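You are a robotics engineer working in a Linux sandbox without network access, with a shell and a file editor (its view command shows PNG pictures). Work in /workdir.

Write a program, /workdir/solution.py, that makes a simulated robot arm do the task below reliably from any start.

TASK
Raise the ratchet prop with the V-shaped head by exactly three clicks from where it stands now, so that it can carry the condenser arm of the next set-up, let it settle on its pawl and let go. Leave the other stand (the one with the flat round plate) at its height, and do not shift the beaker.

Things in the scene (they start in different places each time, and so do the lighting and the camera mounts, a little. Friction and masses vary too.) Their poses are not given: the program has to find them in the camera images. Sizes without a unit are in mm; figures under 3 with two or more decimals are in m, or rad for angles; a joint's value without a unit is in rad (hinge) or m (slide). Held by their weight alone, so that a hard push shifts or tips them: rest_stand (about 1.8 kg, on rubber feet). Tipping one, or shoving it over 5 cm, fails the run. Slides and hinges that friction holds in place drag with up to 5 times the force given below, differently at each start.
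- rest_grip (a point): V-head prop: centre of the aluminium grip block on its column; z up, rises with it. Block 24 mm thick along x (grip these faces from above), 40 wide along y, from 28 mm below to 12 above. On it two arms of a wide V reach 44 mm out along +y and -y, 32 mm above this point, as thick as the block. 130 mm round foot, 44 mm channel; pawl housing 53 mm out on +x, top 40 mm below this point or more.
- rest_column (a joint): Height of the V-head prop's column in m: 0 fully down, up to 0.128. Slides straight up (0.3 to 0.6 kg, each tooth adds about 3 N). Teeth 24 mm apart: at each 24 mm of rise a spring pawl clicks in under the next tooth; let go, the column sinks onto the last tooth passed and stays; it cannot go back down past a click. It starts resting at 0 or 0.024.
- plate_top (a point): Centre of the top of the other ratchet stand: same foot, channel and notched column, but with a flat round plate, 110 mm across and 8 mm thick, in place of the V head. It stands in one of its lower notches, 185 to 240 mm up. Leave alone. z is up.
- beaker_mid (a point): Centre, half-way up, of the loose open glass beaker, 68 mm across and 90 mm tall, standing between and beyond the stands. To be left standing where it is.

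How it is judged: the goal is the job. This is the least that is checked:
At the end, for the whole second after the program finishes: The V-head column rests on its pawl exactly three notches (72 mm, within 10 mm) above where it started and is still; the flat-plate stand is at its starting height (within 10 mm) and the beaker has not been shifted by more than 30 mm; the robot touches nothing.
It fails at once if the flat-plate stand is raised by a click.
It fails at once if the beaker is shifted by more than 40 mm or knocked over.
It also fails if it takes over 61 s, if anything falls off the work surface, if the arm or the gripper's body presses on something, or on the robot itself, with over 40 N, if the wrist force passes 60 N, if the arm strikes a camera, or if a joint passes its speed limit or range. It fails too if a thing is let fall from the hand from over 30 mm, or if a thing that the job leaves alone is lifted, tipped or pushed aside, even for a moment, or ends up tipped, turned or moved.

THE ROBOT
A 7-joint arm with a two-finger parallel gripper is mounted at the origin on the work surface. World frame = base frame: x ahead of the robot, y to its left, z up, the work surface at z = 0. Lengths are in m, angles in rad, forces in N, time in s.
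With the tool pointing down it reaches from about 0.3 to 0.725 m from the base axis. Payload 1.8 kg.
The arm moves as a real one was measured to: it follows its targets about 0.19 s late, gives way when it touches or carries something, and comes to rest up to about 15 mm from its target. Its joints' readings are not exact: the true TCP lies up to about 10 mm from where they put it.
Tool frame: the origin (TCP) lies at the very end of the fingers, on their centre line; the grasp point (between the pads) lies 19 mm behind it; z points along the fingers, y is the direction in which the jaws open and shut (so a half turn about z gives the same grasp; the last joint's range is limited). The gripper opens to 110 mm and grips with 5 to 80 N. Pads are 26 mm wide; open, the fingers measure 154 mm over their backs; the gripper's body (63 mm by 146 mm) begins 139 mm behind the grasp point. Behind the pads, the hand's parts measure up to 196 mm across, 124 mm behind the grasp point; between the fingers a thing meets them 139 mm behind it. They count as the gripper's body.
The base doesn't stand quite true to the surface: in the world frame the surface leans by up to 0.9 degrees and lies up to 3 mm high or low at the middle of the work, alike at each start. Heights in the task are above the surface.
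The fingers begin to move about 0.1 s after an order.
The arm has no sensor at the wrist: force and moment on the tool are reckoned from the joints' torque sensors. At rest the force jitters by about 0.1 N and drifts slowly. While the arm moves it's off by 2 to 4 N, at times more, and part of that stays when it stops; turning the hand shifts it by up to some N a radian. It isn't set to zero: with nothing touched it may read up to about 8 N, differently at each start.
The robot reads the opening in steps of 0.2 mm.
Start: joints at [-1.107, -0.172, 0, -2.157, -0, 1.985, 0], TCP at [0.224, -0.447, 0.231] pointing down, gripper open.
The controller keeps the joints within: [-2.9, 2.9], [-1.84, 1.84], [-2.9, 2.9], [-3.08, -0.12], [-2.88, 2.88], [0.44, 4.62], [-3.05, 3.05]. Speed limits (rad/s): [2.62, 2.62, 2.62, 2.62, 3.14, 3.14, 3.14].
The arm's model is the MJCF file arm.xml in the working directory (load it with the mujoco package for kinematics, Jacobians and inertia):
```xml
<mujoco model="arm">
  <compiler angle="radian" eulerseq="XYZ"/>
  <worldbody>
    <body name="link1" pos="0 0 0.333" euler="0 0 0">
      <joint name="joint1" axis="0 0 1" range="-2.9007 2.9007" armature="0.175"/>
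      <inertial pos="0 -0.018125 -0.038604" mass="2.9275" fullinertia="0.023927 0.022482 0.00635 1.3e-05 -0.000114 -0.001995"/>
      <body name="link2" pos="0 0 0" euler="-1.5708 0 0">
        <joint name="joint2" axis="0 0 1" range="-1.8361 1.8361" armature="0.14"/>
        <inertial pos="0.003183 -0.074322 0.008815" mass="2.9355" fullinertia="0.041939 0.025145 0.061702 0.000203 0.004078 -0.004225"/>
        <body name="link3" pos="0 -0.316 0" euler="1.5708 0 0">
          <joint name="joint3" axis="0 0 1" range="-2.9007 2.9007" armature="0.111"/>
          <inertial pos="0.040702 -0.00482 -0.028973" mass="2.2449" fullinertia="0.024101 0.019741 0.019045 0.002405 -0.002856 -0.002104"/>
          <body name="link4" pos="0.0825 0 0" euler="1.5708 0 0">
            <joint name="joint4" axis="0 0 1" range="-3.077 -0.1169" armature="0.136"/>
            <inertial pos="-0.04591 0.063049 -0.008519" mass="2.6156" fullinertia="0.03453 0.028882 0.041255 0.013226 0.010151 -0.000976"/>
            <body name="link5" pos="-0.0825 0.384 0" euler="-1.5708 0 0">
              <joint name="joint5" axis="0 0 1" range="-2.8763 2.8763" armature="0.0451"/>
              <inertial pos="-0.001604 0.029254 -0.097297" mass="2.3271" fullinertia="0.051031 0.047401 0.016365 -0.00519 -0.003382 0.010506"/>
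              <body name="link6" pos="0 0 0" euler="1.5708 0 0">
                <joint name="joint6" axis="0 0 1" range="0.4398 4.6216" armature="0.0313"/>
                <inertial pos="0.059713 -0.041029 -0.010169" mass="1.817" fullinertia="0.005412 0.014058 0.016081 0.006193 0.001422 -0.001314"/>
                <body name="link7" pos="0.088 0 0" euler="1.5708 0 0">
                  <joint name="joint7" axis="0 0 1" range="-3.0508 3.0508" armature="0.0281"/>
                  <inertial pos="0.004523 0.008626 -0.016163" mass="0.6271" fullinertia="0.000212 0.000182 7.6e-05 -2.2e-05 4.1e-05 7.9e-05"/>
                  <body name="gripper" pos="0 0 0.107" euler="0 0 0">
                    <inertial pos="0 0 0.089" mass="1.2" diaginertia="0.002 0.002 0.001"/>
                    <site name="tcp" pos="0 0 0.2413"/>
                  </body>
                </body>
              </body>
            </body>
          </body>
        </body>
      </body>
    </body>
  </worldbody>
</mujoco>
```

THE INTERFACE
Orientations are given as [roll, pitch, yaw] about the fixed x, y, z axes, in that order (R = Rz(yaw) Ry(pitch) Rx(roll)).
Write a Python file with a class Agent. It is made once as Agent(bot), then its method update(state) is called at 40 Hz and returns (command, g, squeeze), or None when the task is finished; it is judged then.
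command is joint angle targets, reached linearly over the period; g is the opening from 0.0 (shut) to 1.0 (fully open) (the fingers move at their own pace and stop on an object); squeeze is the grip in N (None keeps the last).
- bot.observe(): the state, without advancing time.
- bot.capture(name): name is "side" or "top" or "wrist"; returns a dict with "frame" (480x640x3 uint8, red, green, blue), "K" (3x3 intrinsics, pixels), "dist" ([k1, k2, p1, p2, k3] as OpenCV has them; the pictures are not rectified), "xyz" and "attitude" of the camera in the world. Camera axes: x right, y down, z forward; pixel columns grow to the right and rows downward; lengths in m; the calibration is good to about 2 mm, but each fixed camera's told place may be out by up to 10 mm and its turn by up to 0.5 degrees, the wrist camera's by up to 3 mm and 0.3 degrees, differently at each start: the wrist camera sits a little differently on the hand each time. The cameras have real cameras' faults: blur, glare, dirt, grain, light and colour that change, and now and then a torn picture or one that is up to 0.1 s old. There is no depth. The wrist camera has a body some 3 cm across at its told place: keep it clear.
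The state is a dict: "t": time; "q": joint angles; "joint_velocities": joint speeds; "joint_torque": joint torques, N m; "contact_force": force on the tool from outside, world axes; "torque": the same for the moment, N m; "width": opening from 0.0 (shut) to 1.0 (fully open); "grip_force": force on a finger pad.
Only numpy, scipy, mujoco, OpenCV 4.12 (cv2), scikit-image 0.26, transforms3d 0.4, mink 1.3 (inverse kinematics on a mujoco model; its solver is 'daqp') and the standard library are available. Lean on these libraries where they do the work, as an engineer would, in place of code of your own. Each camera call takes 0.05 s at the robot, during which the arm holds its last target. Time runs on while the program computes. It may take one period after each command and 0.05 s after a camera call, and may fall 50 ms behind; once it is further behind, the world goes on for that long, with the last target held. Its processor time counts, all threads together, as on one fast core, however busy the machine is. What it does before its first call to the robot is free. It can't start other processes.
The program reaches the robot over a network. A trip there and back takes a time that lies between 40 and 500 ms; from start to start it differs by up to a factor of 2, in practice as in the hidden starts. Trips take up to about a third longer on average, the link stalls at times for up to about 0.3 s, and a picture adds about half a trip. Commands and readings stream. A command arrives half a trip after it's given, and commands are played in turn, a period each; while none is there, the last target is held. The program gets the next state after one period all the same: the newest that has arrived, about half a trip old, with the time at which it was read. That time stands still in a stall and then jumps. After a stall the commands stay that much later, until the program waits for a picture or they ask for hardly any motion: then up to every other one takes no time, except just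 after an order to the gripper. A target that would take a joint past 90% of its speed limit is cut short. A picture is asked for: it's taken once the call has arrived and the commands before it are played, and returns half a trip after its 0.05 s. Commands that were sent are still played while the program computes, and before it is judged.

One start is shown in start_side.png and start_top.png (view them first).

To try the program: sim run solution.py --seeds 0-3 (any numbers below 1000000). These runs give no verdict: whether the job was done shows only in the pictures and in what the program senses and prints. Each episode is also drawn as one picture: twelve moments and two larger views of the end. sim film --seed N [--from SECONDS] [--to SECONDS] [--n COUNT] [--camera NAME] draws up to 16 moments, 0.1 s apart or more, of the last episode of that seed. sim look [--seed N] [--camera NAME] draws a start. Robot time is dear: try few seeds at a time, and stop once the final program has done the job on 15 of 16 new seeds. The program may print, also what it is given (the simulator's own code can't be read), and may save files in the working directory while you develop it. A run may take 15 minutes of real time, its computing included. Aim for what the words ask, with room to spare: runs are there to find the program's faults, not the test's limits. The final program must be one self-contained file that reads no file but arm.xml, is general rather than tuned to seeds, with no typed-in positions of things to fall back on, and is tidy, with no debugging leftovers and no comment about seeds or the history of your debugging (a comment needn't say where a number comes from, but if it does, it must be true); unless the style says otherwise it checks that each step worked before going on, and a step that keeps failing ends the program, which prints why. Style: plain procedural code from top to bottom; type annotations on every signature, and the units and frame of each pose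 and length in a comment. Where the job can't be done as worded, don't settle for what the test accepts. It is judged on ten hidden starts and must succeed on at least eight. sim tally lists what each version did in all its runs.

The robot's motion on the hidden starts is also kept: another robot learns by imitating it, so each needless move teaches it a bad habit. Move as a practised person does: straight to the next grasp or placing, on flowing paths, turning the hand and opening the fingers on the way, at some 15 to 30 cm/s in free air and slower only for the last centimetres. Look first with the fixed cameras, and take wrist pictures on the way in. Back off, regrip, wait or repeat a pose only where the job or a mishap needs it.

View /workdir/start_side.png

View /workdir/start_top.png

```bash
cd /workdir; ls -la; sim --help; sim run --help; sim look --help; sim film --help; nproc; python -V
```

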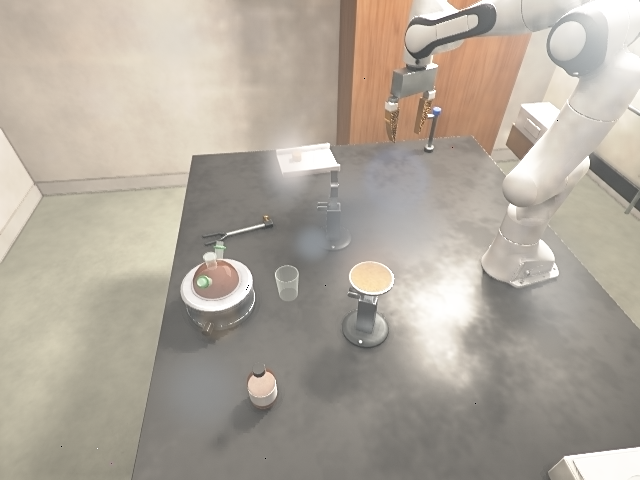

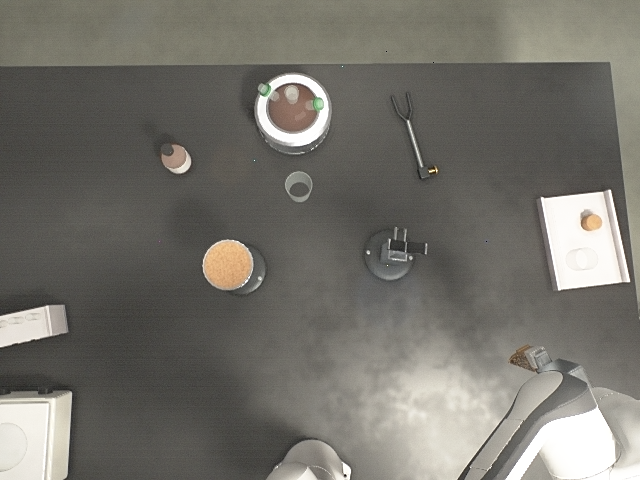

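```text
total 736
drwxr-xr-x  3 agent agent   4096 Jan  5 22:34 .
drwxr-xr-x 23 root  root    4096 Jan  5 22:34 ..
-rw-r--r--  1 agent agent   2518 Jan  1  1970 arm.xml
drwxr-xr-x  2 agent agent   4096 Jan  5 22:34 pics
-rw-r--r--  1 agent agent 308764 Jan  1  1970 start_side.png
-rw-r--r--  1 agent agent 424366 Jan  1  1970 start_top.png
usage: sim [-h] {run,look,film,tally} ...

positional arguments:
  {run,look,film,tally}

options:
  -h, --help            show this help message and exit
usage: sim run [-h] [--seeds SEEDS] [--film] program

positional arguments:
  program

options:
  -h, --help     show this help message and exit
  --seeds SEEDS
  --film
usage: sim look [-h] [--seed SEED] [--camera CAMERA]

options:
  -h, --help       show this help message and exit
  --seed SEED
  --camera CAMERA
usage: sim film [-h] [--seed SEED] [--from START] [--to STOP] [--n N]
                [--camera CAMERA]

options:
  -h, --help       show this help message and exit
  --seed SEED
  --from START
  --to STOP
  --n N
  --camera CAMERA
4
Python 3.13.15
```

```bash
cd /workdir; for s in 1 2 3; do sim look --seed $s; done; sim look --seed 1 --camera wrist;  sim look --seed 1 --camera top; ls -la pics; sim tally
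```

```text
picture: /workdir/pics/look_1.png
picture: /workdir/pics/look_2.png
picture: /workdir/pics/look_3.png
picture: /workdir/pics/look_4.png
picture: /workdir/pics/look_5.png
total 1712
drwxr-xr-x 2 agent agent   4096 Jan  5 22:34 .
drwxr-xr-x 3 agent agent   4096 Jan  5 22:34 ..
-rw-r--r-- 1 agent agent 310145 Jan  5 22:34 look_1.png
-rw-r--r-- 1 agent agent 309538 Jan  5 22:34 look_2.png
-rw-r--r-- 1 agent agent 426316 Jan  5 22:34 look_3.png
-rw-r--r-- 1 agent agent 359237 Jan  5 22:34 look_4.png
-rw-r--r-- 1 agent agent 331547 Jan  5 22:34 look_5.png
no runs yet
```

```bash
cd /workdir; for s in 2 3 4 5 6 7 8 9; do sim look --seed $s --camera top; done; python -c "
import cv2,numpy as np
L=lambda i:cv2.imread(f'pics/look_{i}.png')
print(L(1).shape)
cv2.imwrite('m1.png',np.vstack([np.hstack([L(1),L(2)]),np.hstack([L(3),L(4)])]))
cv2.imwrite('m2.png',np.vstack([np.hstack([L(5+3*r+c) for c in range(3)]) for r in range(3)]))
"
```

View /workdir/m1.png

View /workdir/m2.png

```text
picture: /workdir/pics/look_6.png
picture: /workdir/pics/look_7.png
picture: /workdir/pics/look_8.png
picture: /workdir/pics/look_9.png
picture: /workdir/pics/look_10.png
picture: /workdir/pics/look_11.png
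picture: /workdir/pics/look_12.png
picture: /workdir/pics/look_13.png
(480, 640, 3)
```

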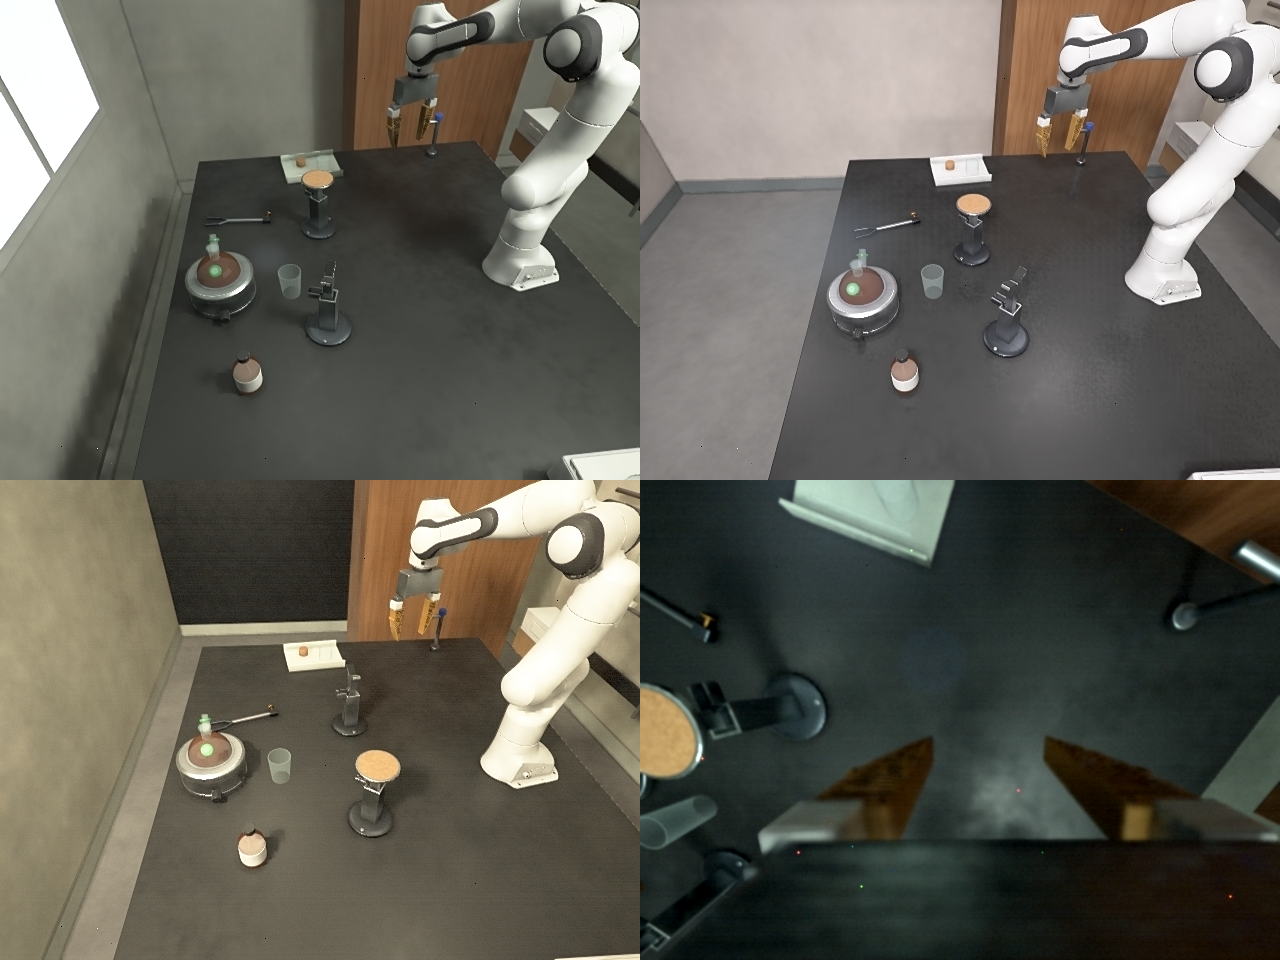

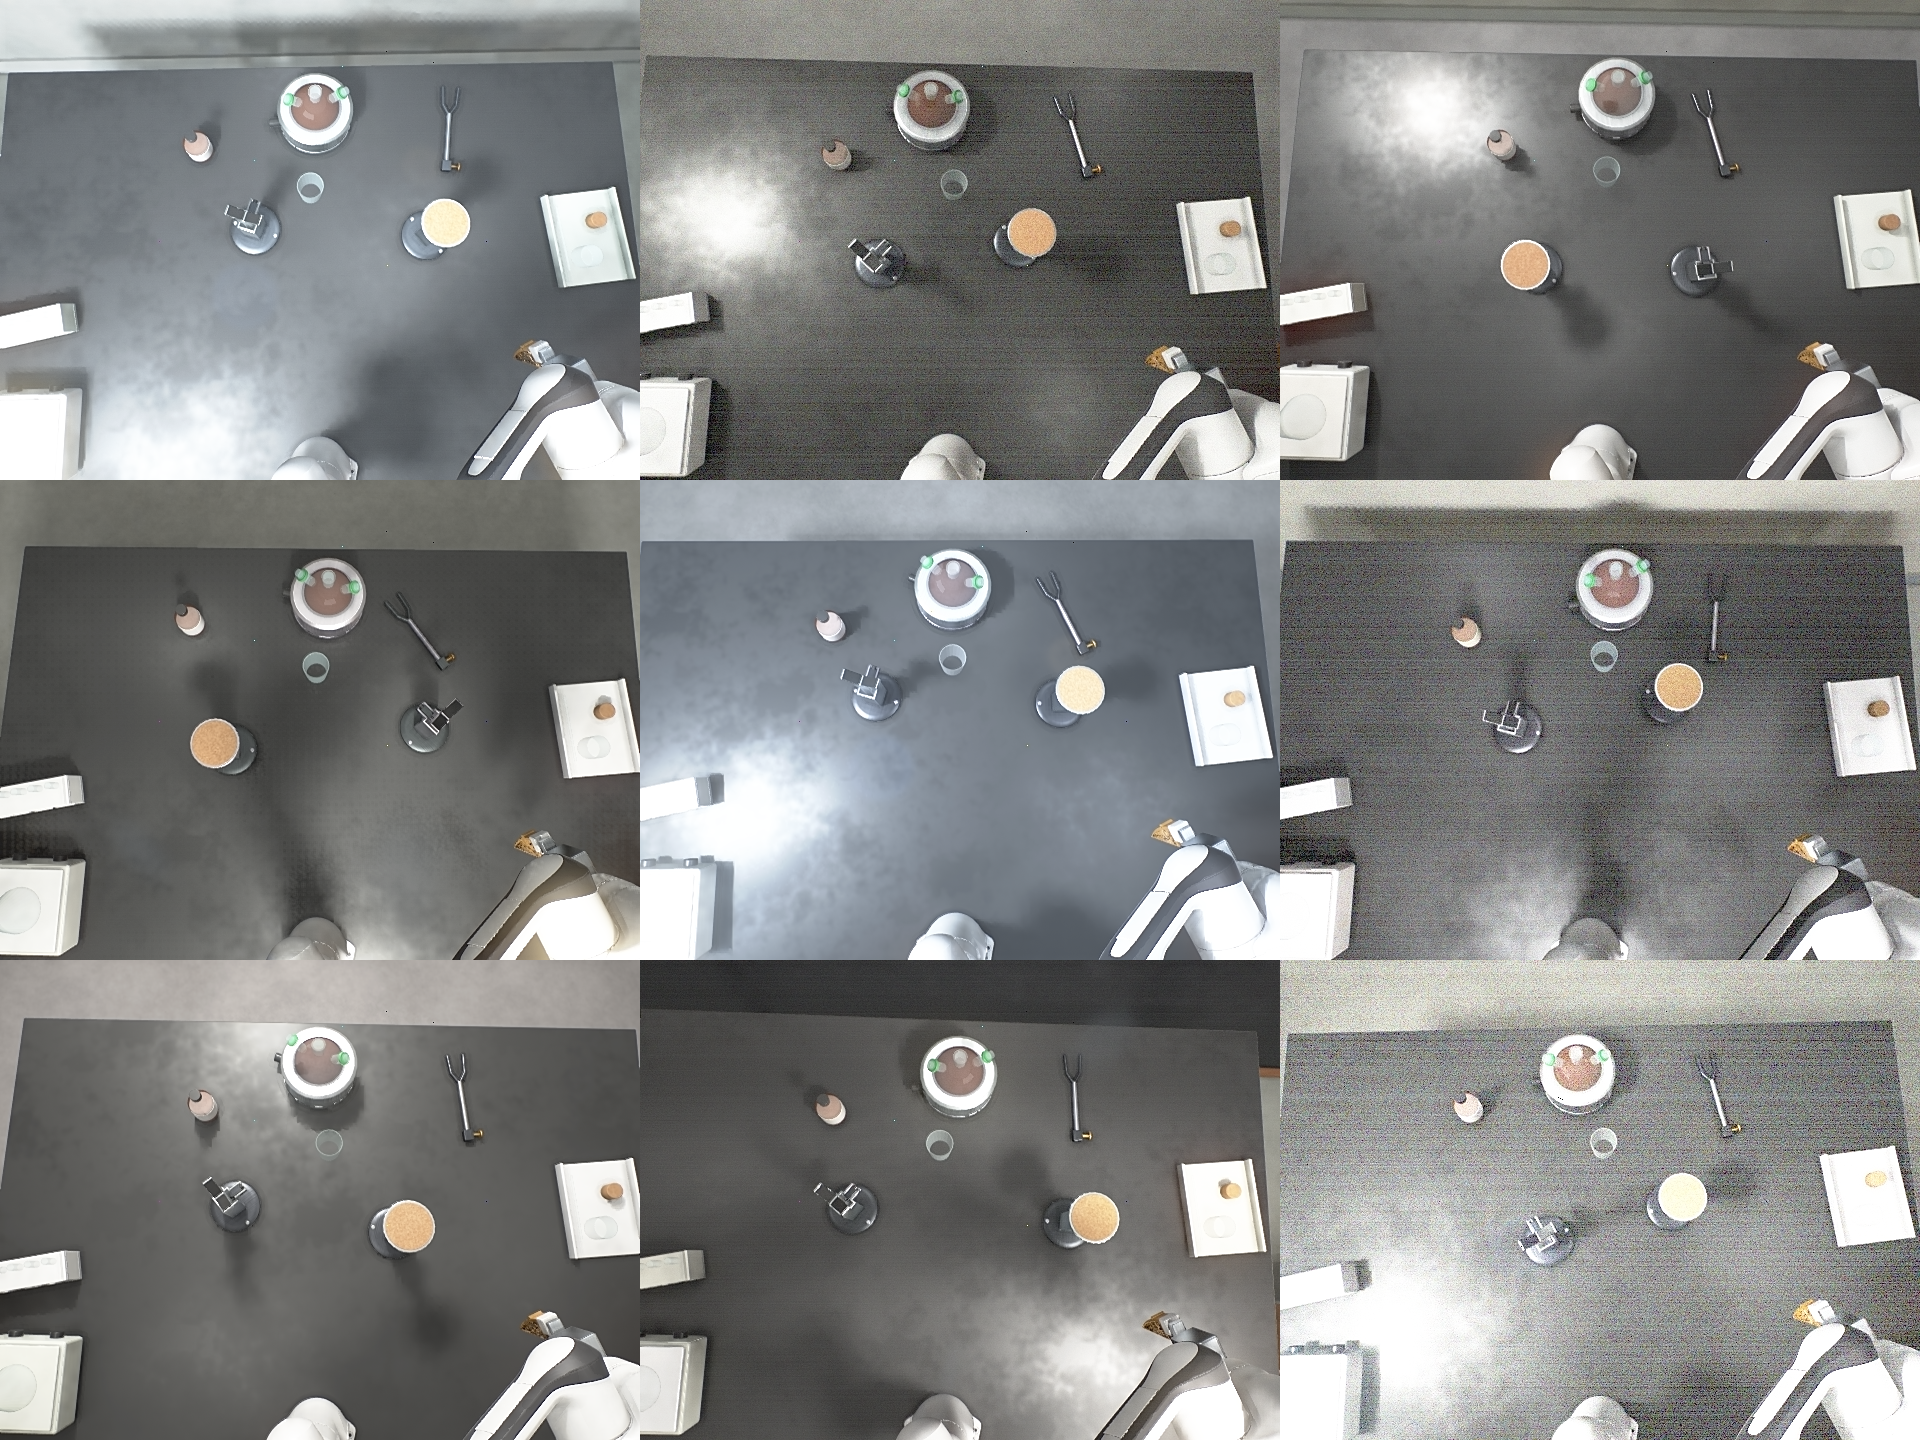

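```bash
cd /workdir; mkdir -p data dev; cat > dev/grab.py <<'E'
import pickle,time,os
class Agent:
    def __init__(s,bot): s.bot=bot
    def update(s,st):
        d={n:[s.bot.capture(n) for _ in range(2)] for n in ('top','side','wrist')}
        d['st']=st
        for n in ('top','side','wrist'): print(n,{k:v for k,v in d[n][0].items() if k!='frame'})
        print(st, s.bot.observe()['t'])
        pickle.dump(d,open('data/g%02d.pkl'%len([f for f in os.listdir('data') if f[0]=='g']),'wb'))
        return None
E
sim run dev/grab.py --seeds 1; ls data
python -c "
import cv2,numpy as np
L=lambda i:cv2.imread(f'pics/look_{i}.png')
def c(i,x,y): return cv2.resize(L(i)[y-55:y+55,x-45:x+45],None,fx=5,fy=5,interpolation=cv2.INTER_CUBIC)
cv2.imwrite('m1.png',np.vstack([np.hstack([c(1,328,305),c(2,368,312),c(3,348,220)]),np.hstack([c(5,250,225),c(8,430,245),c(11,232,240)])]))"
```

View /workdir/m1.png

```text
seed 1: ran (3.5 s)
  peaks (forces smoothed over 0.04 s; joint_speed as a share of its limit): {'wrist_N': 0.07, 'joint_speed': 0.0}
  printed:
    top {'K': array([[490.5 ,   0.  , 316.42],
           [  0.  , 490.5 , 217.2 ],
           [  0.  ,   0.  ,   1.  ]]), 'dist': array([-0.,  0.,  0.,  0.,  0.]), 'xyz': array([0.40382705, 0.00218851, 1.27977967]), 'attitude': array([-2.98207459,  0.00733178, -1.590638  ])}
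    side {'K': array([[401.5,   0. , 319.9],
           [  0. , 401.5, 256.1],
           [  0. ,   0. ,   1. ]]), 'dist': array([0.0427, 0.    , 0.    , 0.    , 0.    ]), 'xyz': array([0.69014628, 0.840707  , 0.91201134]), 'attitude': array([-2.3167641 ,  0.00420187,  3.02110403])}
    wrist {'K': array([[233.87940692,   0.        , 330.19917628],
           [  0.        , 233.44448105, 245.18566722],
           [  0.        ,   0.        ,   1.        ]]), 'dist': array([0., 0., 0., 0., 0.]), 'xyz': array([ 0.27330538, -0.50086252,  0.45348107]), 'attitude': array([ 2.92709008e+00,  3.76886708e-04, -2.67705811e+00])}
    {'t': 0.0, 'q': array([-1.10699942e+00, -1.72706203e-01,  6.16016304e-05, -2.15576062e+00,
            8.15137111e-07,  1.98546323e+00, -1.65055615e-06]), 'joint_velocities': array([-1.21733642e-03,  7.67810963e-04,  1.43373440e-03,  1.49882119e-03,
            8.81309187e-04,  8.86936997e-04, -4.45232173e-05]), 'joint_torque': array([ 8.38997524e-01, -2.72357212e+01,  8.50413422e-01,  2.48868289e+01,
            9.06549753e-01,  2.45371474e+00,  1.80985108e-02]), 'contact_force': array([-0.2253438 , -2.27572962, -0.55122514]), 'torque': array([-0.0125268 ,  0.00836084, -0.04796535]), 'grip_force': 0.0, 'width': 0.9990950226244344} 2.0917
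1 run
g00.pkl
```

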